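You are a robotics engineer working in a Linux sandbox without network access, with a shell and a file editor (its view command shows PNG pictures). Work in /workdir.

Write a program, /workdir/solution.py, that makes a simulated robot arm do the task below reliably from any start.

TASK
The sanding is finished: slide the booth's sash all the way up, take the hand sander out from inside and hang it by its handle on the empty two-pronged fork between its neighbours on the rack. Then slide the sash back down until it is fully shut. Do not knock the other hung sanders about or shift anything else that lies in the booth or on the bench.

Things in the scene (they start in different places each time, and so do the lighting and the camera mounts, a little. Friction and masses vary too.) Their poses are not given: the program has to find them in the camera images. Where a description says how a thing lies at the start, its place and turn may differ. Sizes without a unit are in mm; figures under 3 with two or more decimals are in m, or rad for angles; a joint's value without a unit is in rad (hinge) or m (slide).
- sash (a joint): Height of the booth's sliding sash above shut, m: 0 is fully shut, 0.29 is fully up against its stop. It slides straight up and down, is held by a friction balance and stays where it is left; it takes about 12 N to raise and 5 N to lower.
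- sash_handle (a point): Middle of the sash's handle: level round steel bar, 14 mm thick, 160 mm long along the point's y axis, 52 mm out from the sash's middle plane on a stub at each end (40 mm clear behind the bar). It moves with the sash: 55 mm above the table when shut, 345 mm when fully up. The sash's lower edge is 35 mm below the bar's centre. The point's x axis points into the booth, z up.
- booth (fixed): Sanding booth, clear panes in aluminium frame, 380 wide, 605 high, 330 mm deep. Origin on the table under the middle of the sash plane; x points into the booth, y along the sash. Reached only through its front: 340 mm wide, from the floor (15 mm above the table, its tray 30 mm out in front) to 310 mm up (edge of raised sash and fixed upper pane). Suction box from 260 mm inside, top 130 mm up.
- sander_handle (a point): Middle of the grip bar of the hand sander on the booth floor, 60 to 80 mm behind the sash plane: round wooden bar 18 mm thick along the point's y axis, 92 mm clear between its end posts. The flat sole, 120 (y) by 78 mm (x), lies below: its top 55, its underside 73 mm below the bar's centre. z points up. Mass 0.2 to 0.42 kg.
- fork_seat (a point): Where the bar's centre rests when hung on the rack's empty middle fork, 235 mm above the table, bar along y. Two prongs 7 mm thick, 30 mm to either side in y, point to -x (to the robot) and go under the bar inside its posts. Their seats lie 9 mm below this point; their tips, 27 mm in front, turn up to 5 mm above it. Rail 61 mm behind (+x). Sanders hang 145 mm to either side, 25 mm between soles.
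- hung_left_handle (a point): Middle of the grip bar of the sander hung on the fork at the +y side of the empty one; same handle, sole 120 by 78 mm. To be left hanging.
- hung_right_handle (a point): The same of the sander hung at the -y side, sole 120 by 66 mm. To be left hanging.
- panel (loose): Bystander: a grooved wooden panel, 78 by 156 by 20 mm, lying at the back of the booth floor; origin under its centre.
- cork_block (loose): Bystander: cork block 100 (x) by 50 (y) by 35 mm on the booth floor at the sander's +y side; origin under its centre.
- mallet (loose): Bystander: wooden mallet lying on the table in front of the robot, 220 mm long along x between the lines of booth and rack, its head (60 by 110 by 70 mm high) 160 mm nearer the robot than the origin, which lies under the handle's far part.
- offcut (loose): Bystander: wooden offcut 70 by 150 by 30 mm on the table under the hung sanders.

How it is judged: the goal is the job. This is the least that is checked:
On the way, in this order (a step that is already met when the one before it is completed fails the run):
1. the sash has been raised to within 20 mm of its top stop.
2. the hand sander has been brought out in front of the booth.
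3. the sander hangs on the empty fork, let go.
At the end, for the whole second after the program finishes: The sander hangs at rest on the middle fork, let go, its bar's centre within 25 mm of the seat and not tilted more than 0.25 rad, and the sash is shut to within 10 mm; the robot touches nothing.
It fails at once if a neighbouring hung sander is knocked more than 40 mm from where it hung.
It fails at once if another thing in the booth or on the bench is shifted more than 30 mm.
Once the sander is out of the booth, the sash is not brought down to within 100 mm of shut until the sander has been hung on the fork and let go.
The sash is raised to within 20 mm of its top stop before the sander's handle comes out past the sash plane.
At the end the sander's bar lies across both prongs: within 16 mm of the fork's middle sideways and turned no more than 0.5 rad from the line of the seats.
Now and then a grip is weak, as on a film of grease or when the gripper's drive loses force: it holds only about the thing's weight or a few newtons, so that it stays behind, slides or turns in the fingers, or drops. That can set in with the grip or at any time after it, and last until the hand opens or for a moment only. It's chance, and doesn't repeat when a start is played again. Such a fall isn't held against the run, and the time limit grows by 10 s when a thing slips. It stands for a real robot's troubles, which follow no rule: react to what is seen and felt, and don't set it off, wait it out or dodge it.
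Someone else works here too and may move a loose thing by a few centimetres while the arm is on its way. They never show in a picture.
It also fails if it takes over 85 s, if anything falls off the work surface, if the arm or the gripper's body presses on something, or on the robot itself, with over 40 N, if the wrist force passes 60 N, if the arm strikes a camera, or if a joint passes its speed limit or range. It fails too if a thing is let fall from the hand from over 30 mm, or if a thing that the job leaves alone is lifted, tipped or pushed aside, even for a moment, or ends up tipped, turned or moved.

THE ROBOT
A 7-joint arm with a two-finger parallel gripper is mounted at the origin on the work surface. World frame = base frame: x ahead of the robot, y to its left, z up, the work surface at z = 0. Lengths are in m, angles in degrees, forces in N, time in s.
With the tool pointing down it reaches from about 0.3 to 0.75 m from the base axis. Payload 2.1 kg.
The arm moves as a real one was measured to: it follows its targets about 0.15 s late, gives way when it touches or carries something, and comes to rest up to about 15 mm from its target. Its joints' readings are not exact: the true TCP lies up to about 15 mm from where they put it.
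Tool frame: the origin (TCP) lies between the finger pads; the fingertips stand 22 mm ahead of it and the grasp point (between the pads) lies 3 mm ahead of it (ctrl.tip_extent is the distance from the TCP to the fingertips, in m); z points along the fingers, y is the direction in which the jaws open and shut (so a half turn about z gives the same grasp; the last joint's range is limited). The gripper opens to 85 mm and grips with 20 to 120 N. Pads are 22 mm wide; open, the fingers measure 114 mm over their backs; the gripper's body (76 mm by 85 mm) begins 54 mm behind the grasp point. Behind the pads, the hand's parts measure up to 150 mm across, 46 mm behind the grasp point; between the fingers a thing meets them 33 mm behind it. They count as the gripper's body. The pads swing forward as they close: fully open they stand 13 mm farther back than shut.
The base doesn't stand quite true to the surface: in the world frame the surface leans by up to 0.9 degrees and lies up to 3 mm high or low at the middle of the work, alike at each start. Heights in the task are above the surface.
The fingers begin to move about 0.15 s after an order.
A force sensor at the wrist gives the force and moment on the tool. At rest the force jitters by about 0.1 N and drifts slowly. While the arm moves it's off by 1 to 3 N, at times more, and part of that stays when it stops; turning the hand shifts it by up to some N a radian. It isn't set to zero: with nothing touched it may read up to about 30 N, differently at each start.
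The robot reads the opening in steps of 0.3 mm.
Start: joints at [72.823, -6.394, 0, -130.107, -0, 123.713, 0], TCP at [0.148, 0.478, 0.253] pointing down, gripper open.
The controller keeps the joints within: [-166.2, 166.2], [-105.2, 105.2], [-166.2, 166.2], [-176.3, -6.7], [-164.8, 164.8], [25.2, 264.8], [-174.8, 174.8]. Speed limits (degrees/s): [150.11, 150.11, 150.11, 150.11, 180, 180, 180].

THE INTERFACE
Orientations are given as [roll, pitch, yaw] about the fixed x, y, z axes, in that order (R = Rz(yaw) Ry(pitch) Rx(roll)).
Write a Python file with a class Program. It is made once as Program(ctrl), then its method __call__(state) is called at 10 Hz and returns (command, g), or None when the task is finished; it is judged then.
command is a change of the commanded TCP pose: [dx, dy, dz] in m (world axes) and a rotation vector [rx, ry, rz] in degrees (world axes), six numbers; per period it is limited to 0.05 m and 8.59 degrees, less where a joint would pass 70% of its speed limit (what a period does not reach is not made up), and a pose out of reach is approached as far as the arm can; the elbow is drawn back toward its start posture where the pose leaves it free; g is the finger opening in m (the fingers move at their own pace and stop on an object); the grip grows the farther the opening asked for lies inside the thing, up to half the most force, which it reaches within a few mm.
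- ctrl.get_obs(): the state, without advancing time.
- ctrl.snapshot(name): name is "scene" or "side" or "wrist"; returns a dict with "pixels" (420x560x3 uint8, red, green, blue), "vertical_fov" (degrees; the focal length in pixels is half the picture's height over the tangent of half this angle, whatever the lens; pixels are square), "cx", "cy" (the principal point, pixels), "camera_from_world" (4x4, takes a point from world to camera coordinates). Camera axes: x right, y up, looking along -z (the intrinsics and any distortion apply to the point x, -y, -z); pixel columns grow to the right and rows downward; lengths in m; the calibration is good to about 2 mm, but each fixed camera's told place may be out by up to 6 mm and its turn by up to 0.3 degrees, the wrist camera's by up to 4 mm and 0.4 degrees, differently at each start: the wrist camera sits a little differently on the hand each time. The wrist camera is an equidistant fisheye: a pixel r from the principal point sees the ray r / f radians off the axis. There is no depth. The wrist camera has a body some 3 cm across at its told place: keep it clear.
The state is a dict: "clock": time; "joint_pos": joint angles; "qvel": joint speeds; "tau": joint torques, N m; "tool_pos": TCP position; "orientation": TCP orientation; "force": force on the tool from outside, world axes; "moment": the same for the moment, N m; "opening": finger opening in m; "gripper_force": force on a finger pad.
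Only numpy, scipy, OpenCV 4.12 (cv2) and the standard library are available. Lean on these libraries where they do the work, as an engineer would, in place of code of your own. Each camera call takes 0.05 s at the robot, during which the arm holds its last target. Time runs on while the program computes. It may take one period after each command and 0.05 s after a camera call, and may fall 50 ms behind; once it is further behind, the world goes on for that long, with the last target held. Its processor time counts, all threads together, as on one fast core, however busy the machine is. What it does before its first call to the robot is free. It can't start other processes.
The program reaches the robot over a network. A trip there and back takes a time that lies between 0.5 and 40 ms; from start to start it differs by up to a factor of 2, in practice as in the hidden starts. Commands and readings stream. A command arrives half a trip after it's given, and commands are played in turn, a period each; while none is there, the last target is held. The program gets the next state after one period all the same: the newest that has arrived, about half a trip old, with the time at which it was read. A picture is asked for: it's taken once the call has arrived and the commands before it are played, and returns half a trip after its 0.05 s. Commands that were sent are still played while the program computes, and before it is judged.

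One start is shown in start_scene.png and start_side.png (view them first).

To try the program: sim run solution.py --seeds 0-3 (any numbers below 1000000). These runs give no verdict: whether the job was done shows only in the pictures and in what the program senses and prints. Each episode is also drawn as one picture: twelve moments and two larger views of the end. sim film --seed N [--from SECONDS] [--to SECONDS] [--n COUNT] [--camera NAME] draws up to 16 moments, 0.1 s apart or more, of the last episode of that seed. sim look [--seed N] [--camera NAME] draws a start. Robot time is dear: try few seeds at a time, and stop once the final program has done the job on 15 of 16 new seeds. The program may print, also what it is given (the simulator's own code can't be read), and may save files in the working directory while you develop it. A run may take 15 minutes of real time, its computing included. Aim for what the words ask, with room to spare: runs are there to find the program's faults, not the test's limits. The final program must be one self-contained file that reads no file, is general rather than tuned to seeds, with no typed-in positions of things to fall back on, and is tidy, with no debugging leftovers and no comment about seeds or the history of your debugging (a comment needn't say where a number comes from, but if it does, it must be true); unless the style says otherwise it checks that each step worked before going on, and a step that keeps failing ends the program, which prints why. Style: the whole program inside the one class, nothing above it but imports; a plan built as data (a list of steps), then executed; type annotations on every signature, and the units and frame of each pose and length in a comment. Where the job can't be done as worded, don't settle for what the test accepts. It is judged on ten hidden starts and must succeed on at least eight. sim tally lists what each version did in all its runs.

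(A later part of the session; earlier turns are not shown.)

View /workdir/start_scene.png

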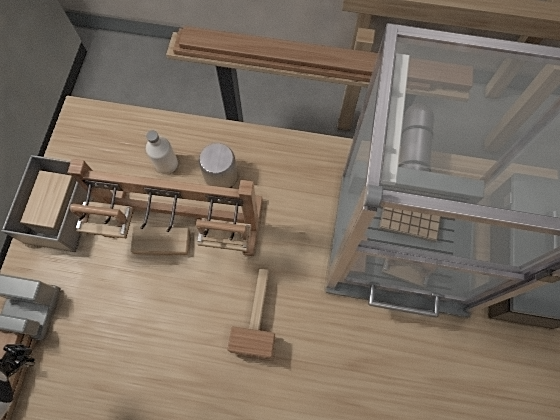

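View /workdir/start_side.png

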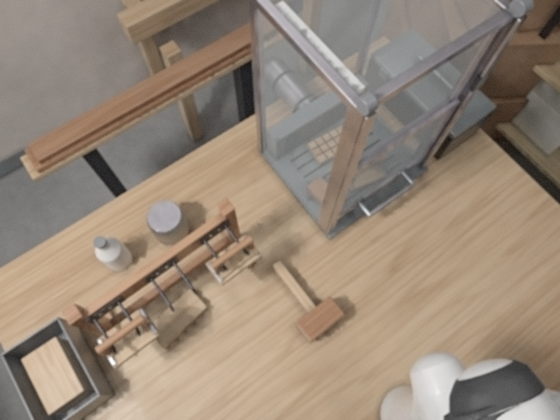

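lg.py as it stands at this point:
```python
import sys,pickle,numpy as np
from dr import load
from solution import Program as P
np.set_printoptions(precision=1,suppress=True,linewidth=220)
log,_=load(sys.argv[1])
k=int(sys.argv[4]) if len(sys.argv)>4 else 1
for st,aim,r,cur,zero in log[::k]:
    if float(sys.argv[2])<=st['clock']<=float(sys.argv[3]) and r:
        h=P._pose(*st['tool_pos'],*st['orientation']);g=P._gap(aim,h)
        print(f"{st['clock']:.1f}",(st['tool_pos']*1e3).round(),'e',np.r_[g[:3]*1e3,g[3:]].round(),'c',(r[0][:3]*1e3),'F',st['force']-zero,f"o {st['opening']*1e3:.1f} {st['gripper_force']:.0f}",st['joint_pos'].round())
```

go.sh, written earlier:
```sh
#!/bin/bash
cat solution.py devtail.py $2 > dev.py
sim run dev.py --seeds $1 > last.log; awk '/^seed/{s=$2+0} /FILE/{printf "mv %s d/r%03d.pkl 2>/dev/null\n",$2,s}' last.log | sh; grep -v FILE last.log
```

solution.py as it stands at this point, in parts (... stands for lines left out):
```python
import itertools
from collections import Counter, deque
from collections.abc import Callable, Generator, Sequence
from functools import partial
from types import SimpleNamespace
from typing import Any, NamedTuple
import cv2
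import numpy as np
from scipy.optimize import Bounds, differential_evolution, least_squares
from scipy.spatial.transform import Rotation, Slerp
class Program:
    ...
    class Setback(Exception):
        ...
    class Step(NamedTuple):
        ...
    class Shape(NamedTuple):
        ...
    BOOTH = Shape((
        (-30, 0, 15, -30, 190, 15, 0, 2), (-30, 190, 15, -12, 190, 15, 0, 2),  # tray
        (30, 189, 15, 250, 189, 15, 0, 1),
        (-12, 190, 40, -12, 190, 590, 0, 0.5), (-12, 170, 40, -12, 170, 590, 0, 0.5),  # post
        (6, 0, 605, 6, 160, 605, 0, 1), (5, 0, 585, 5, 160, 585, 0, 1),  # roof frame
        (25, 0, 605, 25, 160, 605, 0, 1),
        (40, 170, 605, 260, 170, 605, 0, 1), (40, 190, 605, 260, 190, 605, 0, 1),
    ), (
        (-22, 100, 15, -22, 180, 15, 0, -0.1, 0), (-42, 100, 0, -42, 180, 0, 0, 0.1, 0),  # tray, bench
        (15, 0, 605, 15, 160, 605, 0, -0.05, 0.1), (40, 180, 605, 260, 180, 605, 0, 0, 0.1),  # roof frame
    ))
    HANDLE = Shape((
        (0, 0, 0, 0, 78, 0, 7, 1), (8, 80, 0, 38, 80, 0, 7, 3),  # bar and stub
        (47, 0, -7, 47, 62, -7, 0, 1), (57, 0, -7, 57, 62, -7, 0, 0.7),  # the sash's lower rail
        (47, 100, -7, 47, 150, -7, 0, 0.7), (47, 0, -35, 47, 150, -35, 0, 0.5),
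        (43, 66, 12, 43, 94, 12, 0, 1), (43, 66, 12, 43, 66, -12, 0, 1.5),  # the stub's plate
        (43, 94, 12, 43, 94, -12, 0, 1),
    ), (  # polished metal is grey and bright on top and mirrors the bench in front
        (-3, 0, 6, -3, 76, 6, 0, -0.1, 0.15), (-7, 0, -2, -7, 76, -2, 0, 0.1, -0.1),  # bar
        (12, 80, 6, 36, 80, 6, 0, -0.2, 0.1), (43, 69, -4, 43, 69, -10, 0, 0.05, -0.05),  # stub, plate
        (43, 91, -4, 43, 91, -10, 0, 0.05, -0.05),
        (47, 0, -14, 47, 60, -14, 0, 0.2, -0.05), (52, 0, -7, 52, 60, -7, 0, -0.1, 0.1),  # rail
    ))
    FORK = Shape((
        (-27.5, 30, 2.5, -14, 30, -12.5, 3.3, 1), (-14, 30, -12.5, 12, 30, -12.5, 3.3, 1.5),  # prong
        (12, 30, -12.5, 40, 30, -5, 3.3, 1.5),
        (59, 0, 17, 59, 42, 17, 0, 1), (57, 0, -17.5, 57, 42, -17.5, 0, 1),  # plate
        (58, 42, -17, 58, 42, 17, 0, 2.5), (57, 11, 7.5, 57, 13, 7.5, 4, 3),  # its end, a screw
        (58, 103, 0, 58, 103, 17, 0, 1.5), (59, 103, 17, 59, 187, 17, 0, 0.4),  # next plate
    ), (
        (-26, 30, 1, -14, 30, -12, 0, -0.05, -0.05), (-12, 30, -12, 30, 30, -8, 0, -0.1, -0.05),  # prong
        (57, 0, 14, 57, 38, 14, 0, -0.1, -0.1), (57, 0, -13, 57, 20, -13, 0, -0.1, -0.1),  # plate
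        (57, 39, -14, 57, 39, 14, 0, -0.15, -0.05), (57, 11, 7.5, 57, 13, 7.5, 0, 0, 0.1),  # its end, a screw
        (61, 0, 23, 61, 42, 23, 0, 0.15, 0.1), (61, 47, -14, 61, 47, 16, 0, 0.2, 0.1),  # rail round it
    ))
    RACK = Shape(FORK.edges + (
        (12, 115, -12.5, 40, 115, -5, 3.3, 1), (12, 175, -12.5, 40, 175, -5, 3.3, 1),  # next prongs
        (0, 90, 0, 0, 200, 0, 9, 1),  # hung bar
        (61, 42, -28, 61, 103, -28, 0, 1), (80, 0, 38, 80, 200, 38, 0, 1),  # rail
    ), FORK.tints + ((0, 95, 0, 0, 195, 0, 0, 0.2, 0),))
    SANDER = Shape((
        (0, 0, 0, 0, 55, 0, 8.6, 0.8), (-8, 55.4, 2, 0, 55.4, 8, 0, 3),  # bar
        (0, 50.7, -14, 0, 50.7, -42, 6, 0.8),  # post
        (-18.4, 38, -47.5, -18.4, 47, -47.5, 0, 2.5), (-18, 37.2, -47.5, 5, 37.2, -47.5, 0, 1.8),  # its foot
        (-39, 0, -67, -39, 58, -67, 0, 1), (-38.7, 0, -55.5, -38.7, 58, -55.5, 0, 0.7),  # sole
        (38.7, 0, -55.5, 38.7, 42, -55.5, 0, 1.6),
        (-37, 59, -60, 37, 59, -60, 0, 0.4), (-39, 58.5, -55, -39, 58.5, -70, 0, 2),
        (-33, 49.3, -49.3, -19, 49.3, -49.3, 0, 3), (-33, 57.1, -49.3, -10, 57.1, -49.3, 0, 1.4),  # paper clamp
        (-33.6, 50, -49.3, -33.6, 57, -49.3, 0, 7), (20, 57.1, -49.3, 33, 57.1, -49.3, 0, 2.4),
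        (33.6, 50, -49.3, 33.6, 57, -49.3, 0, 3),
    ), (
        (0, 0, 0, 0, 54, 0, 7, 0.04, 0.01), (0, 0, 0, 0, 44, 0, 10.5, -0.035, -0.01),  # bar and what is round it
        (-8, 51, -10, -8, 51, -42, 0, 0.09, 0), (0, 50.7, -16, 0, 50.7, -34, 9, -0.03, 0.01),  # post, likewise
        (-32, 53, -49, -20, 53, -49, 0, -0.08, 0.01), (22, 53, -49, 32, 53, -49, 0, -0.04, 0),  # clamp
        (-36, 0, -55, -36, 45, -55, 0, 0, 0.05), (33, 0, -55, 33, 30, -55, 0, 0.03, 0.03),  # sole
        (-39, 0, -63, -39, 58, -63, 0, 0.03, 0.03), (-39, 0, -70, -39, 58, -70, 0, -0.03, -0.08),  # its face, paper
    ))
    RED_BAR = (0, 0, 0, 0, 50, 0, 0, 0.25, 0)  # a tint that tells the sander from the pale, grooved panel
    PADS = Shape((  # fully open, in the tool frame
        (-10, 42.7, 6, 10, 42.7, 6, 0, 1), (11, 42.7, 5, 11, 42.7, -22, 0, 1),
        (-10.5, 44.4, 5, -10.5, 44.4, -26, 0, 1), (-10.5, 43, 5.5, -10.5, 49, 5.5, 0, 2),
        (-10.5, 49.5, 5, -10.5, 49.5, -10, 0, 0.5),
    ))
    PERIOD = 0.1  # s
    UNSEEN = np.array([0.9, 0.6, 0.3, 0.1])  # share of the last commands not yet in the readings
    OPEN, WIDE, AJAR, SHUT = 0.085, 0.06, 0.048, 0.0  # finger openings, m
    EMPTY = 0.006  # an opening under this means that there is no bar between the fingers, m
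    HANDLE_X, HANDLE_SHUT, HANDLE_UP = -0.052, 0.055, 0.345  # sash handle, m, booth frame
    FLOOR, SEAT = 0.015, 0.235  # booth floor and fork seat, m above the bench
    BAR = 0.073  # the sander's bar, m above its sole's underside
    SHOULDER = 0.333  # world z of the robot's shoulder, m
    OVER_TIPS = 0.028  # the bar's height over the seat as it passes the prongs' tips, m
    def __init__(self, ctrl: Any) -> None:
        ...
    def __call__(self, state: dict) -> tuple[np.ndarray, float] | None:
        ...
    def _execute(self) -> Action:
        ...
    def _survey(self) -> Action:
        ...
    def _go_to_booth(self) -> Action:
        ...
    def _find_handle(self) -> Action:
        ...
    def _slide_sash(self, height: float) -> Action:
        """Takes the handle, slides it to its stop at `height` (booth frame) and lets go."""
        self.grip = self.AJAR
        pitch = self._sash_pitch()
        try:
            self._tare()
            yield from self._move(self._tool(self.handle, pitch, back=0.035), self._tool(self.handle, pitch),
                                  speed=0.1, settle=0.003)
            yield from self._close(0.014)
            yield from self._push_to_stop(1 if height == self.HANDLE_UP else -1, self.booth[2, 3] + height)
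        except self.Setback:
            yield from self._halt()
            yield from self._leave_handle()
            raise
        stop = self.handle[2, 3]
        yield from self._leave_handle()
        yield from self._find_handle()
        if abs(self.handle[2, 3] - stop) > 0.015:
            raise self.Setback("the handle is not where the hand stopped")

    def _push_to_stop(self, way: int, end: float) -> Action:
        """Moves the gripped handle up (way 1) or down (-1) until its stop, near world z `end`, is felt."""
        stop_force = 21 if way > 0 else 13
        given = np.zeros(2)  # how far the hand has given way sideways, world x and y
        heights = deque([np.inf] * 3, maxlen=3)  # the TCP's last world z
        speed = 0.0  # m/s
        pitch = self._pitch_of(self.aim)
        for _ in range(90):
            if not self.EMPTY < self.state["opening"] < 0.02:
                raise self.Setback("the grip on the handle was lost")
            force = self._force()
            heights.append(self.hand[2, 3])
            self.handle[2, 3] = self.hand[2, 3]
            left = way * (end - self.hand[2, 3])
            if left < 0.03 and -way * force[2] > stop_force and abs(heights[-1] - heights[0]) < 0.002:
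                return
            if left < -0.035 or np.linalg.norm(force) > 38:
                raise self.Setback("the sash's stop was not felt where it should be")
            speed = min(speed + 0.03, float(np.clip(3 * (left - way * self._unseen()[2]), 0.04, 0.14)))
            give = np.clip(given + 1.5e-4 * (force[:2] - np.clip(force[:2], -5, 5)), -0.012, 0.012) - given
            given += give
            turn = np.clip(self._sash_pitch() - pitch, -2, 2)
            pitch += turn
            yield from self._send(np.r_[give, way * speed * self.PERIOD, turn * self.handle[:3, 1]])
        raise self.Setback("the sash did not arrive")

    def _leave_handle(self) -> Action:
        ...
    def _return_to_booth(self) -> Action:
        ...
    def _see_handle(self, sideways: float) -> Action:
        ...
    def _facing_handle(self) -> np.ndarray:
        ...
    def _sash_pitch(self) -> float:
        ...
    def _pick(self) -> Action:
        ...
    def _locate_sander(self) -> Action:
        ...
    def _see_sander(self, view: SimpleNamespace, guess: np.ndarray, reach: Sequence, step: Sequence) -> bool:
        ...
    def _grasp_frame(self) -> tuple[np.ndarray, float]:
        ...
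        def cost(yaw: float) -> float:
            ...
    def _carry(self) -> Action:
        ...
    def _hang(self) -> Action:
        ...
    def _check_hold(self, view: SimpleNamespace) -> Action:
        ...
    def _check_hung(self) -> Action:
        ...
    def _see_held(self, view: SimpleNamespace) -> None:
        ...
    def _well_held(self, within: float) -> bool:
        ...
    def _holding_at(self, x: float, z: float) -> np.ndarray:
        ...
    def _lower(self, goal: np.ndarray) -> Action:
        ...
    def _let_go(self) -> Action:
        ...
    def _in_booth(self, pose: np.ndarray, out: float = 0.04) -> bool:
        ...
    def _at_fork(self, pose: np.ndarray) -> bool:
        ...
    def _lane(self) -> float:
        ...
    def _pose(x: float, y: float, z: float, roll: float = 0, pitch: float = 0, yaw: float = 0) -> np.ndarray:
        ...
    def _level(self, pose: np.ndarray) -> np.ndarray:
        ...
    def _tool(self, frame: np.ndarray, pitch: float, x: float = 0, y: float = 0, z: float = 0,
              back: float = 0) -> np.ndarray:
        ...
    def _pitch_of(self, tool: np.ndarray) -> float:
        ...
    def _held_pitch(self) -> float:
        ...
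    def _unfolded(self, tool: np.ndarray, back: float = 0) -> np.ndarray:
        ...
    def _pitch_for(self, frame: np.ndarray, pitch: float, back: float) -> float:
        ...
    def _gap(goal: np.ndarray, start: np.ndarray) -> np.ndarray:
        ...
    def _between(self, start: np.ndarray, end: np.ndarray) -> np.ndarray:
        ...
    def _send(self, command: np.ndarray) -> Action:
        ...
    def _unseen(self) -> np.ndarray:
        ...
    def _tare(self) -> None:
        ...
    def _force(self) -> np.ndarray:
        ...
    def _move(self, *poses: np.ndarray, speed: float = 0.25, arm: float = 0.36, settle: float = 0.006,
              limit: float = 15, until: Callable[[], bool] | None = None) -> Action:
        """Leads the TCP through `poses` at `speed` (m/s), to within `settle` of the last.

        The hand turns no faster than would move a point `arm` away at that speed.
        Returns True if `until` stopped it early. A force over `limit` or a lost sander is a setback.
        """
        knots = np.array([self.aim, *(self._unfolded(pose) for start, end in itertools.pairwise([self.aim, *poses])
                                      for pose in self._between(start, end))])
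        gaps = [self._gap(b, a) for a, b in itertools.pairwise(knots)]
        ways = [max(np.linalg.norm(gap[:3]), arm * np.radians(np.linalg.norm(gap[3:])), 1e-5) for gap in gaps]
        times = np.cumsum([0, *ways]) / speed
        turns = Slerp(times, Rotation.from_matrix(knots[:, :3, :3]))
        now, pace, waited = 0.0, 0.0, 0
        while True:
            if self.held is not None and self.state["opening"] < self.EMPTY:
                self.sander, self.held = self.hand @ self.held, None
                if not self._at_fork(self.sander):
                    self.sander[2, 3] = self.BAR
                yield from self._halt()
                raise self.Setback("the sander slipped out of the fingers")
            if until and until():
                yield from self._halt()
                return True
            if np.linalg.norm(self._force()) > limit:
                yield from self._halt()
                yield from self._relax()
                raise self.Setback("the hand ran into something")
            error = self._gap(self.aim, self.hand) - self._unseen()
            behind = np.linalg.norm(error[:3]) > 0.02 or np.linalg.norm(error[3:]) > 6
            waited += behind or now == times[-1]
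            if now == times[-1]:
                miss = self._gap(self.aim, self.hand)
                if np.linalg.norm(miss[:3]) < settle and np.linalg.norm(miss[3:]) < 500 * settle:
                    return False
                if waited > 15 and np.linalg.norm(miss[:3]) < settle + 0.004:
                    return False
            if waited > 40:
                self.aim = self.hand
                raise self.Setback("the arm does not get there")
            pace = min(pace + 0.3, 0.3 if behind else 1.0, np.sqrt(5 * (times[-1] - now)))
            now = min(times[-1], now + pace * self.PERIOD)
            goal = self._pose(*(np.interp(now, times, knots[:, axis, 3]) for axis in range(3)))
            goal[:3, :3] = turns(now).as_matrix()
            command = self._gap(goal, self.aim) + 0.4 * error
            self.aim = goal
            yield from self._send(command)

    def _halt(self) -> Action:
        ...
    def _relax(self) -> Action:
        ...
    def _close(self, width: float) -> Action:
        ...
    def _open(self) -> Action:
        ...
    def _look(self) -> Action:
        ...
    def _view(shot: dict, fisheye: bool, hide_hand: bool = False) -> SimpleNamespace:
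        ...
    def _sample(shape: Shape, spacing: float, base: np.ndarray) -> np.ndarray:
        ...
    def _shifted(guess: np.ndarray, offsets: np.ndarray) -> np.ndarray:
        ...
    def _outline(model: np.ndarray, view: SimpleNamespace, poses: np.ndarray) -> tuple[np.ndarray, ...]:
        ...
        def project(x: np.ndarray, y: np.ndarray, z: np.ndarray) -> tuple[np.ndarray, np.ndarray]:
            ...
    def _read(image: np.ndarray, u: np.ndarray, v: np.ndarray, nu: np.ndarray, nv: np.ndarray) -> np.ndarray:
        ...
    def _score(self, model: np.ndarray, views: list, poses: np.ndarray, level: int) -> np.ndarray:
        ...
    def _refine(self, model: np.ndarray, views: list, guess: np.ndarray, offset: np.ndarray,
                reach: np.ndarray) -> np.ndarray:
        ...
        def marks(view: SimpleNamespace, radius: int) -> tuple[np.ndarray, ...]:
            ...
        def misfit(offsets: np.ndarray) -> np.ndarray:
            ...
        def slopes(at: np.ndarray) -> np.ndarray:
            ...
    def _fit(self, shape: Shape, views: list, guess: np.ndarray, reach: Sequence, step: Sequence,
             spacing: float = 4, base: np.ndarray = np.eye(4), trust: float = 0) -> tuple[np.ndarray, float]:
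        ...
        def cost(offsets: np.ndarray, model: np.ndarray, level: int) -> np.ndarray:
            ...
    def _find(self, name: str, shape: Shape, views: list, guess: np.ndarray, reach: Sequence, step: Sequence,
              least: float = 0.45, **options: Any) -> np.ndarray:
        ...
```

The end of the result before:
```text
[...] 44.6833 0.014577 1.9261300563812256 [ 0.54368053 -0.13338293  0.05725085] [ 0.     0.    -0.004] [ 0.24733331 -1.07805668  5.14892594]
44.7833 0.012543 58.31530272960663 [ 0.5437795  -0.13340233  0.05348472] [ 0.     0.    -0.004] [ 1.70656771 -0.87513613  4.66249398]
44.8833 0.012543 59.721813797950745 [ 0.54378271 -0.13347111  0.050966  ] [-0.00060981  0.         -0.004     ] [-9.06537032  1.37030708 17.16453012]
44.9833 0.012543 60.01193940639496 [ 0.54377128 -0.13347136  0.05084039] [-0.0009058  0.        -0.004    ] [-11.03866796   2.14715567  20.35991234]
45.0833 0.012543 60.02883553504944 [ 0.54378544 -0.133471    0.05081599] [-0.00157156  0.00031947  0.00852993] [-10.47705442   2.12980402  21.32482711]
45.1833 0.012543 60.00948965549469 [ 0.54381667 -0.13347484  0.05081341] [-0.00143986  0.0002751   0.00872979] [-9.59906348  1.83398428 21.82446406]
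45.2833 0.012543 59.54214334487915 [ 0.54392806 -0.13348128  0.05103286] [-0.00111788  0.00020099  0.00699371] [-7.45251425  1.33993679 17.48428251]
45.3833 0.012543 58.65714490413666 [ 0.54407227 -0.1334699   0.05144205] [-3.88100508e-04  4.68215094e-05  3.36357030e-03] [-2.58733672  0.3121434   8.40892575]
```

```bash
cd /workdir && python - <<'E'
s=open('solution.py').read()
def rep(a,b):
    global s
    assert s.count(a)==1,(s.count(a),a)
    s=s.replace(a,b)
rep('''            yield from self._halt()
            yield from self._leave_handle()
''','''            yield from self._leave_handle()
''')
rep('''< 0.02:
                raise self.Setback("the grip on''','''< 0.02:
                yield from self._halt()
                raise self.Setback("the grip on''')
open('solution.py','w').write(s)
E
mkdir -p d/v12 && cp d/r002.pkl d/r013.pkl d/r021.pkl d/v12/; export OMP_NUM_THREADS=1; ./go.sh 13,2 weak3.py
```

```text
seed 13: ran (59.41 s, 2.34 s of it while the program computed)
  peaks (forces smoothed over 0.04 s; joint_speed as a share of its limit): {'wrist_N': 26.75, 'joint_speed': 0.71}
  printed:
    0.0 == survey [  73.   -6.    0. -130.    0.  124.   -0.]
    0.1   PADS [ 145.8  478.1  252.  -180.     0.3   72.8] d [-0.  -1.8 -1.   0.   0.   0. ] 0.68
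    0.1   BOOTH [ 493.6 -153.4   -0.8    0.1    0.2   -2.2] d [ -56.4 -153.4   -0.8    0.1    0.2   -2.2] 0.66
    0.1   RACK [533.4 304.9 234.7   0.   -0.   -7.6] d [-16.6 304.9  -0.3   0.   -0.   -7.6] 0.62
    0.1 == go to the booth [  73.   -6.    0. -130.   -0.  124.    0.]
    4.0   HANDLE [ 450.6 -158.8  124.8   -0.2   -0.3   -1.1] d [ 9.2 -7.1 20.5 -0.2 -0.3  1.1] 0.91
    4.0 == find the handle [  22.  -45.  -51. -165.  -49.  145.  -76.]
    4.8   HANDLE [ 450.4 -157.4  124.5   -0.2   -0.3   -1. ] d [-0.2  1.4 -0.3 -0.2 -0.3  0.1] 0.9
    4.8 == raise the sash [  21.  -37.  -52. -165.  -47.  157.  -78.]
    inject c 8.1
    9.2 s: could not raise the sash: the grip on the handle was lost
    9.2 == find the handle [   9.  -31.  -38. -165.  -15.  172. -107.]
    10.0   HANDLE [ 449.6 -157.8  178.2   -0.2   -0.3   -1.1] d [-0.7 -0.3 -4.4 -0.2 -0.3 -0. ] 0.91
    10.0 == raise the sash [   1.  -42.  -27. -168.  -15.  159. -101.]
    17.0   HANDLE [ 449.8 -159.1  346.4   -0.1   -0.5   -1.7] d [ 0.2 -1.4 -4.2 -0.1 -0.5 -0.6] 0.93
    17.0 == pick up the sander [  -6.  -64.  -18. -167.   -2.  152. -110.]
    18.7   SANDER [ 566.2 -156.7   92.2   -1.1    0.3   -3. ] d [ 4.3  5.8  4.9 -1.1  0.3 -1.3] 0.99
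    21.4   SANDER [ 566.2 -155.3   92.    -0.6   -1.2   -3.5] d [-0.1  1.3 -0.2 -0.6 -1.2 -0.5] 0.92
    24.5   SANDER [ 567.2 -157.7  111.4   -0.2   -1.8   -4.3] d [-1.2 -0.3 -0.7 -1.3 -0.2 -0.2] 0.87
    24.5 == carry it to the rack [  97.  -64. -115. -148.    9.  234. -157.]
    30.6 == hang it [ -34.  -60.   93. -154.   20.  175.  -30.]
    31.2   SANDER [422.2 320.  221.9  -0.2   0.8  -8.1] d [-0.  -0.1  0.7  0.5  0.3 -0. ] 0.8
    31.2   FORK [531.4 307.6 239.9  -0.8   0.   -8.3] d [-2.3  2.4  5.1 -0.8  0.  -0.7] 1.12
    33.2   SANDER [466.  318.  263.4   0.    1.   -7.9] d [-0.   0.3 -0.2  0.4 -0.1 -0.1] 0.83
    38.6   SANDER [533.1 307.9 241.9  -0.9   0.4  -8.1] d [ 1.7  0.6  2.  -0.9  0.4  0.2] 0.75
    38.6 == return to the booth [ -35.  -35.   77. -142.  -20.  164.  -15.]
    41.6 == find the handle again [   7.  -66.  -30. -165.  -29.  148.  -89.]
    41.7   HANDLE [ 450.5 -159.7  346.3   -0.2   -0.4   -1.5] d [ 0.7 -0.5 -0.1 -0.2 -0.4  0.1] 0.92
    41.7 == shut the sash [   7.  -66.  -30. -165.  -29.  148.  -89.]
    48.6 s: could not shut the sash: the sash's stop was not felt where it should be
    48.6 == find the handle again [  76.  -40. -104. -167.   21.  214. -155.]
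    50.3   HANDLE [ 451.5 -155.4   56.8   -0.2   -0.    -0.9] d [ 0.9  4.3  0.3 -0.2 -0.   0.6] 0.79
    50.3 == shut the sash [  -8.  -14.  -10. -167.   19.  171. -125.]
    58.0   HANDLE [ 451.7 -155.6   57.    -0.1    0.1   -0.8] d [ 0.2 -0.2 -0.2 -0.1  0.1  0.1] 0.8
    Done: the sander hangs on the fork and the sash is shut.
seed 2: ran (72.37 s, 4.12 s of it while the program computed)
  peaks (forces smoothed over 0.04 s; joint_speed as a share of its limit): {'wrist_N': 27.51, 'joint_speed': 0.71}
  printed:
    0.0 == survey [  73.   -6.    0. -130.   -0.  124.    0.]
    0.1   PADS [ 148.1  480.5  249.6 -180.     0.3   72.8] d [ 2.9 -0.4  1.3  0.   0.   0. ] 0.67
    0.1   BOOTH [468.4 223.4  -3.    0.2   0.3  -3.8] d [-81.6 223.4  -3.    0.2   0.3  -3.8] 0.58
    0.1   RACK [ 478.2 -258.8  234.6    0.     0.    -2.9] d [ -71.8 -258.8   -0.4    0.     0.    -2.9] 0.5
    0.1 == go to the booth [  73.   -6.    0. -130.    0.  124.    0.]
    4.1   HANDLE [416.8 220.6 107.1   0.1  -0.8  -2.7] d [ 0.7 -6.3  5.1  0.1 -0.8  1.1] 0.98
    4.1 == find the handle [   4.  -35.   38. -170.   -2.  164.  137.]
    5.1   HANDLE [416.9 220.7 106.4   0.1  -0.8  -2.6] d [ 0.1  0.1 -0.8  0.1 -0.8  0.1] 0.96
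    5.1 == raise the sash [   8.  -29.   30. -170.   -6.  164.  135.]
    inject c 9.5
    10.7 s: could not raise the sash: the grip on the handle was lost
    10.7 == find the handle [  -7.  -42.   49. -170.  -19.  177.  157.]
    11.5   HANDLE [418.  219.3 204.1   0.2  -0.6  -2.8] d [ 1.2 -1.3  5.7  0.2 -0.6 -0.2] 0.84
    11.5 == raise the sash [  18.  -44.   21. -169.  -15.  154.  141.]
    19.5   HANDLE [417.9 217.4 351.3   0.2  -0.8  -2.7] d [-0.  -1.9 -1.   0.2 -0.8  0.1] 0.82
    19.5 == pick up the sander [  20.  -64.   21. -167.  -26.  147.  147.]
    21.8   SANDER [529.6 166.4  95.6   1.   -1.5   2. ] d [  1.9 -45.7  10.6   1.   -1.5   4.6] 1.03
    23.6   SANDER [526.6 166.   91.1   0.7  -1.6   1.3] d [-2.9 -0.3 -4.5  0.7 -1.6 -0.7] 1.14
    26.9   SANDER [532.2 165.7 105.8   0.6   1.9   1. ] d [ 0.3  0.4  7.9 -2.1  0.1  0.1] 0.9
    26.9 == carry it to the rack [ -90.  -51.  110. -154.  -18.  222.  157.]
    inject a 27.7
    28.5 s: could not carry it to the rack: the sander slipped out of the fingers
    28.5 == pick up the sander [ -49.  -28.   78. -169.  -19.  196.  150.]
    30.0   SANDER [420.8 160.9  65.6   0.7  -2.9  -8.9] d [-46.5 -56.3 -19.4   0.7  -2.9  -6.2] 0.58
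    30.0   SANDER [408.4 166.   87.3  -0.8 -18.7  -8.6] d [-11.9   3.4  22.3  -1.5 -15.8   0.4] 0.97
    31.3   SANDER [427.2 163.3  93.2   0.9  -0.5  -7.6] d [18.9  0.3  5.9  0.9 -0.5  1.2] 0.5
    31.3   SANDER [406.7 165.   89.3   0.  -18.6  -8.7] d [-20.6  -1.1  -3.7  -0.9 -18.1  -0.8] 1.0
    34.7   SANDER [407.4 162.9 107.3   2.4 -14.9  -7.9] d [ 3.   0.   4.2 14.3 -2.6 -0.1] 0.68
    34.7 == carry it to the rack [ -49.  -19.   74. -164.  -36.  183.  162.]
    38.5 == hang it [ -18.  -29.  -18. -151.   -7.  136.   63.]
    38.6   SANDER [ 363.5 -252.4  270.8   -1.     0.5   -2.6] d [ 0.3  0.2  1.2  0.4  0.1 -0.1] 0.56
    43.1 s: could not hang it: the hold would not do, so the sander was set down
    43.1 == pick up the sander [ -26.  -10.  -12. -161.   21.  162.   36.]
    44.7   SANDER [ 335.2 -253.1   84.9    0.4   -1.    -2.9] d [-11.2  -1.   -3.1   0.4  -1.   -2.9] 0.81
    46.4   SANDER [ 343.  -252.5   78.1    0.3    0.3   -2.7] d [ 7.8  1.  -6.8  0.3  0.3  0.2] 0.88
    50.7   SANDER [ 344.5 -249.    98.9    0.7   -0.2   -2.2] d [-0.7  0.2  3.8 -0.6 -0.3  0.1] 0.72
    50.7 == carry it to the rack [ -21.   -5.  -12. -159.   73.  167.  -11.]
    52.3 == hang it [ -40.  -31.    1. -158.   27.  146.   33.]
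    52.3   SANDER [ 359.3 -249.9  263.6   -0.    -0.9   -2.9] d [ 0.3  0.1  0.8  0.4 -0.1  0. ] 0.64
    52.3   FORK [ 469.7 -269.8  238.5   -0.2   -0.3    0.4] d [ -7.9 -11.4   3.8  -0.2  -0.3   3.3] 1.07
    54.3   SANDER [ 406.3 -271.6  268.3    0.     0.7    0.3] d [-0.3 -0.1 -1.  -0.6  0.2 -0. ] 0.69
    59.4   SANDER [ 465.9 -271.4  240.5    0.    -1.8    0.4] d [-3.9 -1.5  2.   0.  -1.8  0. ] 0.63
    59.4 == return to the booth [ -31.  -19.   -8. -140.   22.  140.   36.]
    62.8 == find the handle again [ -10.  -86.   51. -166.   47.  140.   96.]
    62.9   HANDLE [416.1 215.8 350.2   0.1  -1.1  -2.7] d [-1.8 -1.6 -1.1  0.1 -1.1  0. ] 0.83
    62.9 == shut the sash [ -10.  -86.   51. -165.   46.  140.   96.]
    71.0   HANDLE [414.9 220.4  63.    0.1  -0.3  -2.4] d [-1.5  4.5  7.2  0.1 -0.3  0.2] 0.68
    Done: the sander hangs on the fork and the sash is shut.
seed 2 drawn, picture: /workdir/pics/film_63_2.png
seed 13 drawn, picture: /workdir/pics/film_63_13.png
2 run
```

```bash
cd /workdir && export OMP_NUM_THREADS=1; python lg.py 13 44.5 48.8; echo; python lg.py 13 53 57; echo; python lg.py 2 67.5 70
```

```text
44.5 [ 449. -163.  327.] e [-0.  3. 21.  0.  1. -0.] c [  0.   0. -14.] F [ 0.8 -1.3  7. ] o 12.2 58 [  11.  -40.  -44. -167.  -24.  182. -102.]
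44.6 [ 449. -162.  313.] e [-0.  3. 35.  0.  1. -0.] c [  0.   0. -14.] F [ 0.  -1.7  6.9] o 12.2 59 [  12.  -38.  -45. -168.  -24.  184. -102.]
44.7 [ 449. -162.  299.] e [-0.  3. 50.  0. -1. -0.] c [  0.   0. -14.] F [-2.  -0.6  6.5] o 12.2 59 [  13.  -36.  -47. -168.  -23.  186. -103.]
44.8 [ 449. -162.  285.] e [-0.  2. 63. -0. -2. -0.] c [  0.   0. -14.] F [-1.1 -1.5  6.5] o 12.2 59 [  14.  -34.  -48. -168.  -23.  186. -103.]
44.9 [ 449. -162.  272.] e [-0.  2. 76. -0. -3. -0.] c [  0.   0. -14.] F [ 1.2 -2.2  6.8] o 12.2 58 [  15.  -32.  -49. -168.  -23.  187. -103.]
45.0 [ 449. -162.  259.] e [-0.  2. 89. -0. -4. -0.] c [  0.   0. -14.] F [ 0.4 -2.1  6.2] o 12.2 59 [  17.  -30.  -51. -168.  -22.  188. -103.]
45.1 [ 448. -162.  245.] e [ -0.   2. 103.  -0.  -6.  -0.] c [  0.   0. -14.] F [ 2.4 -2.4  5.8] o 12.2 59 [  19.  -28.  -53. -168.  -22.  189. -104.]
45.2 [ 448. -162.  231.] e [ -0.   2. 117.  -1.  -7.  -0.] c [  0.   0. -14.] F [ 1.2 -2.3  6.7] o 12.2 59 [  22.  -26.  -56. -168.  -22.  190. -104.]
45.3 [ 448. -162.  217.] e [ -0.   2. 132.  -1.  -8.  -0.] c [  0.   0. -14.] F [-0.5 -1.9  6.9] o 12.2 59 [  25.  -24.  -59. -167.  -21.  191. -105.]
45.4 [ 449. -161.  202.] e [ -0.   2. 146.  -1.  -9.  -0.] c [  0.   0. -14.] F [ 1.1 -0.9  6.7] o 12.2 60 [  30.  -22.  -63. -167.  -21.  192. -105.]
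45.5 [ 449. -161.  187.] e [ -0.   2. 161.  -1. -11.  -1.] c [  0.   0. -14.] F [ 1.5 -2.3  7.4] o 12.2 60 [  35.  -20.  -68. -166.  -20.  193. -106.]
45.6 [ 449. -161.  172.] e [ -0.   2. 176.  -1. -12.  -1.] c [  0.   0. -14.] F [-0.6 -1.8  7.8] o 12.2 60 [  42.  -19.  -75. -166.  -19.  194. -106.]
45.7 [ 449. -161.  157.] e [ -0.   1. 191.  -1. -13.  -1.] c [  0.   0. -14.] F [ 0.3 -1.3  7.8] o 12.2 60 [  50.  -17.  -83. -166.  -18.  196. -107.]
45.8 [ 449. -161.  143.] e [ -1.   1. 205.  -1. -13.  -1.] c [  0.   0. -14.] F [ 0.9 -1.9  7.9] o 12.2 61 [  60.  -17.  -92. -165.  -16.  198. -109.]
45.9 [ 449. -161.  128.] e [ -1.   1. 220.  -1. -14.  -0.] c [  0.   0. -14.] F [0.7 0.5 7. ] o 12.2 61 [  70.  -17. -101. -165.  -13.  199. -112.]
46.0 [ 449. -161.  116.] e [ -1.   1. 232.  -0. -15.  -0.] c [  0.    0.  -10.6] F [-0.3  0.2  6.2] o 12.2 61 [  79.  -17. -109. -164.   -9.  201. -115.]
46.1 [ 449. -161.  105.] e [ -1.   1. 243.   0. -15.  -0.] c [ 0.   0.  -8.2] F [0.6 0.3 5.3] o 12.2 61 [  87.  -18. -116. -164.   -5.  203. -118.]
46.2 [ 449. -161.   95.] e [ -1.   1. 253.   1. -15.  -0.] c [ 0.   0.  -6.4] F [1.3 1.2 6.4] o 12.2 61 [  92.  -19. -120. -164.   -2.  205. -121.]
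46.3 [ 449. -161.   86.] e [ -1.   1. 262.   1. -15.  -0.] c [ 0.  0. -5.] F [1.7 0.6 5.6] o 12.2 61 [  96.  -22. -123. -163.    1.  207. -124.]
46.4 [ 449. -161.   78.] e [ -1.   1. 270.   0. -15.  -0.] c [ 0.  0. -4.] F [2.4 1.5 6. ] o 12.2 61 [  97.  -25. -124. -163.    3.  209. -127.]
46.5 [ 449. -161.   72.] e [ -1.   1. 276.   0. -14.  -0.] c [ 0.  0. -4.] F [2.8 0.9 5.8] o 12.2 61 [  97.  -28. -125. -163.    4.  211. -130.]
46.6 [ 449. -161.   67.] e [ -1.   1. 281.   0. -13.  -1.] c [ 0.  0. -4.] F [3.2 0.6 4.6] o 12.2 61 [  97.  -31. -126. -162.    4.  214. -133.]
46.7 [ 449. -161.   62.] e [ -1.   1. 287.   0. -11.  -1.] c [ 0.  0. -4.] F [3.7 0.7 5.1] o 12.2 61 [  97.  -34. -126. -162.    4.  217. -136.]
46.8 [ 449. -161.   56.] e [ -1.   1. 292.   0. -10.  -1.] c [-2.7  1.2 13.5] F [-18.3   7.7  33.7] o 12.2 66 [  97.  -38. -127. -162.    4.  220. -139.]
46.9 [ 450. -161.   56.] e [ -1.   1. 292.   1.  -7.  -0.] c [-0.4  0.3  6.6] F [-2.9  2.1 16.4] o 12.2 63 [  96.  -42. -127. -162.    3.  224. -141.]
47.0 [ 450. -161.   57.] e [ -2.   1. 291.   1.  -6.  -0.] c [-0.1 -0.1  3.4] F [-0.7 -0.8  8.4] o 12.2 62 [  94.  -45. -126. -162.    2.  226. -144.]
47.1 [ 450. -161.   57.] e [ -2.   1. 291.   0.  -5.  -0.] c [ 1.2 -0.1 -2.3] F [ 7.9 -0.6 -5.7] o 12.2 60 [  92.  -47. -125. -162.    2.  226. -146.]
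47.2 [ 450. -161.   57.] e [ -2.   1. 291.   0.  -5.  -1.] c [ 1.4 -0.2 -3.9] F [ 9.2 -1.3 -9.7] o 12.2 60 [  91.  -47. -124. -162.    3.  225. -147.]
47.3 [ 450. -161.   57.] e [ -2.   2. 291.   0.  -5.  -1.] c [ 1.2 -0.1 -2.9] F [ 7.8 -0.8 -7.4] o 12.2 60 [  90.  -48. -123. -162.    5.  225. -148.]
47.4 [ 450. -161.   57.] e [0. 0. 0. 0. 0. 0.] c [0. 0. 0.] F [ 3.5 -1.  -0.1] o 12.2 61 [  90.  -48. -123. -162.    5.  225. -149.]
47.5 [ 450. -161.   57.] e [-0. -0.  0.  0. -0. -0.] c [0. 0. 0.] F [ 1.2 -0.9  4. ] o 12.2 61 [  90.  -48. -122. -162.    6.  225. -150.]
47.6 [ 450. -161.   57.] e [ 0.  0.  0.  0. -0. -0.] c [0. 0. 0.] F [ 0.7 -0.4  1.2] o 16.9 0 [  90.  -49. -122. -162.    6.  225. -150.]
47.7 [ 448. -161.   55.] e [ 1. -0.  2.  0. -0. -0.] c [0. 0. 0.] F [ 0.7 -0.5  0.6] o 31.5 0 [  89.  -49. -122. -162.    7.  225. -151.]
47.8 [ 448. -160.   53.] e [-3.  0.  3.  0. -0. -0.] c [-3.2  0.1  3.2] F [ 0.1 -0.8  0.3] o 46.4 0 [  89.  -50. -122. -162.    7.  225. -152.]
47.9 [ 448. -159.   53.] e [-9. -1. 10. -0.  0. -0.] c [-6.5 -0.2  6.6] F [ 0.3 -0.5  0.3] o 48.1 0 [  89.  -50. -121. -162.    7.  225. -153.]
48.0 [ 448. -160.   54.] e [-18.   0.  18.  -0.   0.  -0.] c [-9.5  0.2  9.1] F [ 0.9 -0.5  0.6] o 48.1 0 [  88.  -51. -121. -162.    8.  225. -153.]
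48.1 [ 447. -161.   57.] e [-22.   1.  18.  -0.   3.   0.] c [-5.9  0.6  4.6] F [ 1.6 -0.8 -0.4] o 48.1 0 [  87.  -51. -120. -163.    8.  225. -154.]
48.2 [ 443. -161.   64.] e [-22.   1.  16.  -0.   6.   1.] c [-6.   0.4  4.1] F [ 2.1  0.1 -0.9] o 48.1 0 [  85.  -51. -118. -164.    9.  225. -154.]
48.3 [ 437. -162.   73.] e [-20.   2.  11.  -0.   8.   1.] c [-5.5  0.7  3.2] F [ 0.1 -0.4  0.5] o 48.1 0 [  82.  -50. -115. -165.   11.  225. -155.]
48.4 [ 433. -161.   80.] e [-19.   1.   7.  -1.   9.   1.] c [-4.9  0.1  1.7] F [-0.3 -0.2  0.1] o 48.1 0 [  80.  -48. -112. -166.   14.  223. -155.]
48.5 [ 431. -159.   86.] e [-18.  -0.   3.  -1.   8.   1.] c [-4.1 -0.4 -0.1] F [ 0.2 -0.5  0.6] o 48.1 0 [  78.  -45. -108. -166.   18.  219. -155.]
48.6 [ 428. -158.   90.] e [-16.   0.   1.  -1.   6.  -1.] c [-3.7  1.3  1.2] F [ 1.2 -1.   0.5] o 48.1 0 [  76.  -40. -104. -167.   21.  214. -155.]
48.7 [ 422. -158.   92.] e [-13.   4.   5.  -0.   6.  -1.] c [-3.4  3.4  4.6] F [ 1.5 -0.6  1. ] o 48.1 0 [  75.  -36. -102. -167.   24.  210. -154.]

53.1 [ 452. -153.   58.] e [-3. -2.  1. -0.  0.  0.] c [-0.4 -0.2  0.1] F [-0.8  0.4 -1. ] o 48.1 0 [  86.  -57. -115. -162.   16.  227. -162.]
53.2 [ 452. -154.   58.] e [-3. -2.  1. -0.  0.  0.] c [-0.5 -0.3  0.3] F [-0.6 -0.  -0.9] o 48.1 0 [  86.  -57. -115. -162.   16.  227. -162.]
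53.3 [ 452. -154.   58.] e [-2. -2.  1. -0.  0.  0.] c [-0.5 -0.4  0.3] F [-0.7  0.  -1.1] o 48.1 0 [  86.  -57. -115. -162.   16.  227. -162.]
53.4 [ 452. -154.   58.] e [-2. -1.  1. -0.  0.  0.] c [0. 0. 0.] F [-0.8 -0.1 -1.1] o 48.1 0 [  86.  -57. -115. -162.   16.  227. -162.]
53.5 [ 452. -155.   58.] e [-2. -1.  1. -0.  0.  0.] c [0. 0. 0.] F [-0.6 -0.1 -1. ] o 48.1 0 [  86.  -56. -115. -162.   16.  227. -162.]
53.6 [ 452. -155.   58.] e [-2. -0.  1. -0.  0.  0.] c [0. 0. 0.] F [-0.5 -0.1 -0.9] o 43.4 0 [  86.  -56. -115. -162.   16.  227. -162.]
53.7 [ 452. -156.   58.] e [-2.  0.  0.  0.  0.  0.] c [0. 0. 0.] F [-0.3  0.  -0.8] o 28.5 0 [  86.  -56. -115. -162.   16.  227. -162.]
53.8 [ 451. -156.   58.] e [-1.  1.  1.  0.  0.  0.] c [0. 0. 0.] F [-5.2  0.9 -6.1] o 13.6 7 [  86.  -56. -115. -162.   16.  227. -162.]
53.9 [ 450. -156.   58.] e [-1.  1.  1.  0.  0.  0.] c [0. 0. 0.] F [-1.1  0.5 -0.8] o 12.2 58 [  86.  -56. -116. -162.   16.  227. -162.]
54.0 [ 450. -156.   58.] e [-1.  1.  1.  0.  0.  0.] c [ 0.  0. -3.] F [-1.2  0.5 -1.1] o 12.2 58 [  86.  -56. -116. -162.   16.  227. -162.]
54.1 [ 450. -156.   58.] e [-1.  1.  1.  0.  0.  0.] c [ 0.  0. -4.] F [-1.1  0.5 -1.1] o 12.2 58 [  86.  -56. -116. -162.   16.  227. -162.]
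54.2 [ 450. -156.   58.] e [-1.  1.  1.  0.  0.  0.] c [ 0.  0. -4.] F [-3.2  0.8  3. ] o 12.2 59 [  86.  -56. -116. -162.   16.  227. -162.]
54.3 [ 450. -156.   58.] e [-1.  1.  1.  0.  0. -0.] c [ 0.  0. -4.] F [-3.2  2.   5.8] o 12.2 59 [  86.  -56. -116. -162.   15.  227. -162.]
54.4 [ 450. -156.   57.] e [-1.  1.  1.  1.  1. -0.] c [ 0.  0. -4.] F [-3.5  2.3  8.8] o 12.2 60 [  86.  -56. -116. -162.   14.  227. -162.]
54.5 [ 450. -156.   57.] e [-1.  1.  2.  1.  1. -1.] c [ 0.  0. -4.] F [-4.9  3.3 12.9] o 12.2 60 [  86.  -56. -117. -162.   14.  228. -162.]
54.6 [ 450. -156.   57.] e [-1.  1.  2.  1.  1. -1.] c [-1.   0.5  6.6] F [-6.5  3.4 16.5] o 12.2 61 [  86.  -56. -117. -162.   13.  228. -162.]
54.7 [ 450. -156.   57.] e [-1.  1.  2.  1.  1. -1.] c [-1.1  0.5  7.7] F [-7.6  3.4 19.3] o 12.2 62 [  86.  -57. -117. -162.   13.  229. -162.]
54.8 [ 450. -156.   57.] e [-1.  0.  2.  1.  2. -1.] c [-0.9  0.4  6.1] F [-6.   2.4 15.3] o 12.2 61 [  86.  -57. -117. -162.   12.  229. -162.]
54.9 [ 450. -156.   57.] e [-1.  0.  1.  1.  2. -1.] c [-0.8  0.1  4.1] F [-5.5  0.6 10.1] o 12.2 60 [  86.  -57. -117. -162.   12.  229. -162.]
55.0 [ 450. -156.   58.] e [0. 0. 0. 0. 0. 0.] c [0. 0. 0.] F [ 0.5 -0.2  0.6] o 12.2 59 [  86.  -57. -117. -162.   12.  229. -162.]
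55.1 [ 450. -156.   58.] e [-0.  0. -0. -0. -0.  0.] c [0. 0. 0.] F [ 4.8 -0.4 -5.5] o 12.2 59 [  86.  -57. -117. -162.   13.  229. -162.]
55.2 [ 450. -156.   58.] e [-0. -0. -0. -0. -0.  0.] c [0. 0. 0.] F [-0.2  0.1 -1.2] o 16.9 0 [  86.  -57. -117. -162.   13.  229. -162.]
55.3 [ 450. -157.   59.] e [ 0.  1. -1.  0. -0.  0.] c [0. 0. 0.] F [-0.5 -0.2 -1.3] o 31.5 0 [  86.  -57. -117. -162.   13.  229. -162.]
55.4 [ 449. -158.   59.] e [-3.  0.  3.  0.  0. -0.] c [-3.3  0.1  3.1] F [-0.7 -0.5 -1.1] o 46.4 0 [  86.  -56. -117. -162.   13.  229. -162.]
55.5 [ 449. -158.   60.] e [-9.  1.  9.  0. -0. -0.] c [-6.5  0.4  6.2] F [-0.6 -0.2 -1.2] o 48.1 0 [  86.  -56. -117. -162.   13.  229. -162.]
55.6 [ 448. -158.   60.] e [-17.   1.  16.   0.   0.  -0.] c [-9.1  0.4  8.5] F [-0.1 -0.1 -1.6] o 48.1 0 [  86.  -56. -117. -162.   13.  229. -162.]
55.7 [ 446. -157.   64.] e [-18.   1.  15.   0.   3.  -0.] c [-3.6  0.1  2.9] F [ 0.4  0.2 -1.9] o 48.1 0 [  85.  -56. -116. -163.   13.  229. -162.]
55.8 [ 440. -158.   72.] e [-15.   1.  11.   0.   5.  -0.] c [-3.5  0.4  1.9] F [-0.4  0.8 -1.5] o 48.1 0 [  83.  -55. -114. -165.   14.  229. -162.]
55.9 [ 434. -158.   79.] e [-12.   1.   6.   0.   7.   0.] c [-2.9  0.3  1.5] F [-1.   0.  -0.5] o 48.1 0 [  81.  -53. -112. -166.   16.  228. -162.]
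56.0 [ 430. -157.   83.] e [-11.   0.   5.  -1.   8.  -0.] c [-3.4 -0.   1.8] F [-1.   0.1 -1.3] o 48.1 0 [  79.  -51. -109. -167.   19.  225. -162.]
56.1 [ 428. -155.   86.] e [-12.  -2.   5.  -1.   8.  -0.] c [-4.  -0.6  2.2] F [ 0.1 -1.1 -0.3] o 48.1 0 [  78.  -47. -106. -167.   23.  221. -161.]
56.2 [ 425. -152.   88.] e [-11.  -4.   5.  -2.   8.  -1.] c [-3.1 -1.5  1.6] F [-0.7 -0.7 -1. ] o 48.1 0 [  77.  -43. -103. -167.   27.  217. -160.]
56.3 [ 422. -150.   90.] e [-9. -6.  3. -2.  6. -1.] c [-1.8 -1.7  0.5] F [-0.  -0.4 -0.9] o 48.1 0 [  77.  -38. -100. -166.   31.  212. -159.]
56.4 [ 419. -151.   93.] e [-7. -3.  4. -1.  5. -1.] c [-1.9  1.3  2.7] F [-1.1 -0.2 -0.5] o 48.1 0 [  76.  -33.  -97. -166.   34.  208. -157.]
56.5 [ 414. -153.   94.] e [-6.  4.  9.  0.  5. -1.] c [-2.6  4.8  6.4] F [-0.2  0.4 -0.5] o 48.1 0 [  75.  -28.  -95. -166.   36.  205. -156.]
56.6 [ 410. -155.   96.] e [-7. 13. 18.  1.  6. -1.] c [-3.7  7.8 10.3] F [-0.2 -0.1 -1.4] o 52.5 0 [  74.  -24.  -92. -166.   37.  202. -155.]
56.7 [ 410. -152.  102.] e [-12.  21.  26.   2.   8.  -1.] c [-6.4 10.3 13.1] F [ 0.  -0.6 -1.4] o 67.1 0 [  69.  -21.  -87. -166.   40.  198. -154.]
56.8 [ 413. -150.  114.] e [-20.  26.  24.   2.  10.  -1.] c [-6.8  8.1  7. ] F [-0.6  0.2  0.3] o 80.7 0 [  62.  -17.  -77. -166.   42.  195. -153.]
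56.9 [ 415. -149.  123.] e [-22.  25.  14.   3.  10.  -1.] c [-4.2  3.6 -1.2] F [-0.5  0.1  0.1] o 85.1 0 [  52.  -15.  -67. -166.   42.  191. -151.]
57.0 [ 414. -148.  129.] e [-21.  23.   9.   2.   9.  -0.] c [-4.5  4.5  0.4] F [-0.3 -0.7  0.2] o 85.1 0 [  42.  -13.  -56. -166.   42.  188. -149.]

67.5 [414. 224.  81.] e [  0.  -8. 271.  -2. -10.  -1.] c [ 0.  0. -4.] F [-1.1  1.7  5.2] o 12.2 61 [ -73.  -40.  125. -163.   22.  212.  139.]
67.6 [413. 224.  72.] e [  0.  -8. 280.  -2. -11.  -0.] c [ 0.  0. -4.] F [-1.3  1.6  5.2] o 12.2 61 [ -74.  -42.  126. -163.   19.  213.  141.]
67.7 [413. 224.  65.] e [  0.  -8. 287.  -2. -11.  -0.] c [ 0.  0. -4.] F [-0.7  1.2  4.7] o 12.2 61 [ -74.  -43.  126. -162.   17.  213.  143.]
67.8 [413. 224.  61.] e [  0.  -8. 291.  -2. -12.  -0.] c [ 0.  0. -4.] F [-0.8  0.8  4.8] o 12.2 61 [ -74.  -44.  126. -162.   16.  213.  145.]
67.9 [413. 224.  57.] e [  0.  -8. 295.  -2. -12.  -0.] c [ 0.  0. -4.] F [-0.2  1.7  4.8] o 12.2 61 [ -75.  -44.  126. -162.   14.  213.  147.]
68.0 [413. 224.  56.] e [  1.  -8. 296.  -2. -12.  -0.] c [-0.5  0.  -4. ] F [-8.6 -2.1 17.2] o 12.2 62 [ -75.  -45.  126. -162.   13.  213.  148.]
68.1 [413. 224.  56.] e [  1.  -8. 296.  -2. -12.  -1.] c [-1.6 -0.4  8.8] F [-10.9  -2.5  22. ] o 12.2 63 [ -75.  -45.  126. -162.   12.  214.  149.]
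68.2 [413. 223.  56.] e [  1.  -8. 296.  -3. -12.  -1.] c [-1.9 -0.4 10.3] F [-12.8  -2.9  25.7] o 12.2 64 [ -75.  -46.  125. -162.   11.  215.  150.]
68.3 [413. 224.  56.] e [  1.  -8. 296.  -3. -12.  -1.] c [-0.8 -0.3  4.6] F [-5.3 -2.3 11.4] o 12.2 62 [ -75.  -46.  125. -163.    9.  215.  151.]
68.4 [413. 223.  56.] e [0. 0. 0. 0. 0. 0.] c [0. 0. 0.] F [-0.8  0.5  0.5] o 12.2 60 [ -74.  -46.  124. -163.    8.  215.  153.]
68.5 [413. 223.  56.] e [ 0.  0. -0.  0. -0.  0.] c [0. 0. 0.] F [ 6.2  2.1 -7.7] o 12.2 59 [ -73.  -46.  123. -163.    6.  214.  154.]
68.6 [413. 223.  57.] e [ 0.  0. -1.  0. -1.  0.] c [0. 0. 0.] F [-0.1  0.1 -0.1] o 16.9 0 [ -73.  -46.  122. -163.    5.  213.  155.]
68.7 [412. 223.  59.] e [ 1. -0. -3.  0. -1.  0.] c [0. 0. 0.] F [-0.4  0.2  0.5] o 31.5 0 [ -72.  -46.  121. -163.    4.  213.  155.]
68.8 [411. 224.  59.] e [-3.  0.  3.  0.  0.  0.] c [-3.2  0.   3.2] F [-0.1  0.2  0.3] o 46.4 0 [ -72.  -46.  121. -163.    4.  213.  156.]
68.9 [410. 224.  59.] e [-9. -0. 10. -0. -0.  0.] c [-6.3 -0.   6.5] F [-0.   0.   0.1] o 48.1 0 [ -72.  -46.  120. -163.    3.  213.  156.]
69.0 [410. 223.  60.] e [-18.   0.  18.  -0.  -0.   0.] c [-10.    0.1   9.8] F [ 0.2 -0.  -0.2] o 48.1 0 [ -71.  -46.  120. -163.    3.  213.  157.]
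69.1 [408. 223.  64.] e [-26.   1.  23.  -0.   0.  -0.] c [-10.5   0.2   9.4] F [ 0.2  0.3 -0.1] o 48.1 0 [ -70.  -46.  119. -164.    2.  212.  157.]
69.2 [404. 223.  71.] e [-28.   1.  22.   0.   1.  -0.] c [-7.7  0.2  5.8] F [ 0.4  0.2 -0. ] o 48.1 0 [ -67.  -46.  117. -165.    2.  212.  158.]
69.3 [396. 224.  81.] e [-21.  -1.  13.   1.   1.  -1.] c [-2.1 -0.4  0.1] F [-0.6  0.1  0.4] o 48.1 0 [ -62.  -46.  114. -167.    2.  210.  158.]
69.4 [386. 226.  90.] e [-11.  -4.   6.   1.   3.  -1.] c [-0.7 -2.4  0.6] F [-0.8  0.9 -0.4] o 48.1 0 [ -57.  -45.  111. -168.    2.  209.  158.]
69.5 [376. 226.  94.] e [-3. -7.  6.  1.  5. -1.] c [-0.2 -3.6  3. ] F [-1.6  0.8  0.1] o 48.1 0 [ -54.  -44.  109. -170.    3.  207.  158.]
69.6 [373. 223.  95.] e [-2. -8. 10.  0.  8. -0.] c [-1.5 -4.   5.5] F [-1.7  0.4 -0. ] o 52.5 0 [ -53.  -43.  107. -170.    3.  206.  158.]
69.7 [376. 218.  99.] e [-8. -7. 12.  0. 11.  1.] c [-4.  -3.2  5.2] F [-0.9  0.  -0.6] o 67.1 0 [ -52.  -42.  105. -171.    2.  205.  158.]
69.8 [382. 211. 108.] e [-17.  -6.   9.   1.  14.   2.] c [-6.7 -2.7  3.6] F [-0.6  0.2 -0.4] o 80.7 0 [ -51.  -39.  101. -171.    0.  202.  155.]
69.9 [387. 205. 122.] e [-27.  -8.   4.   1.  16.   2.] c [-9.9 -5.9  4.2] F [ 0.1 -0.8 -1.2] o 85.1 0 [ -47.  -35.   93. -170.   -2.  197.  152.]
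```

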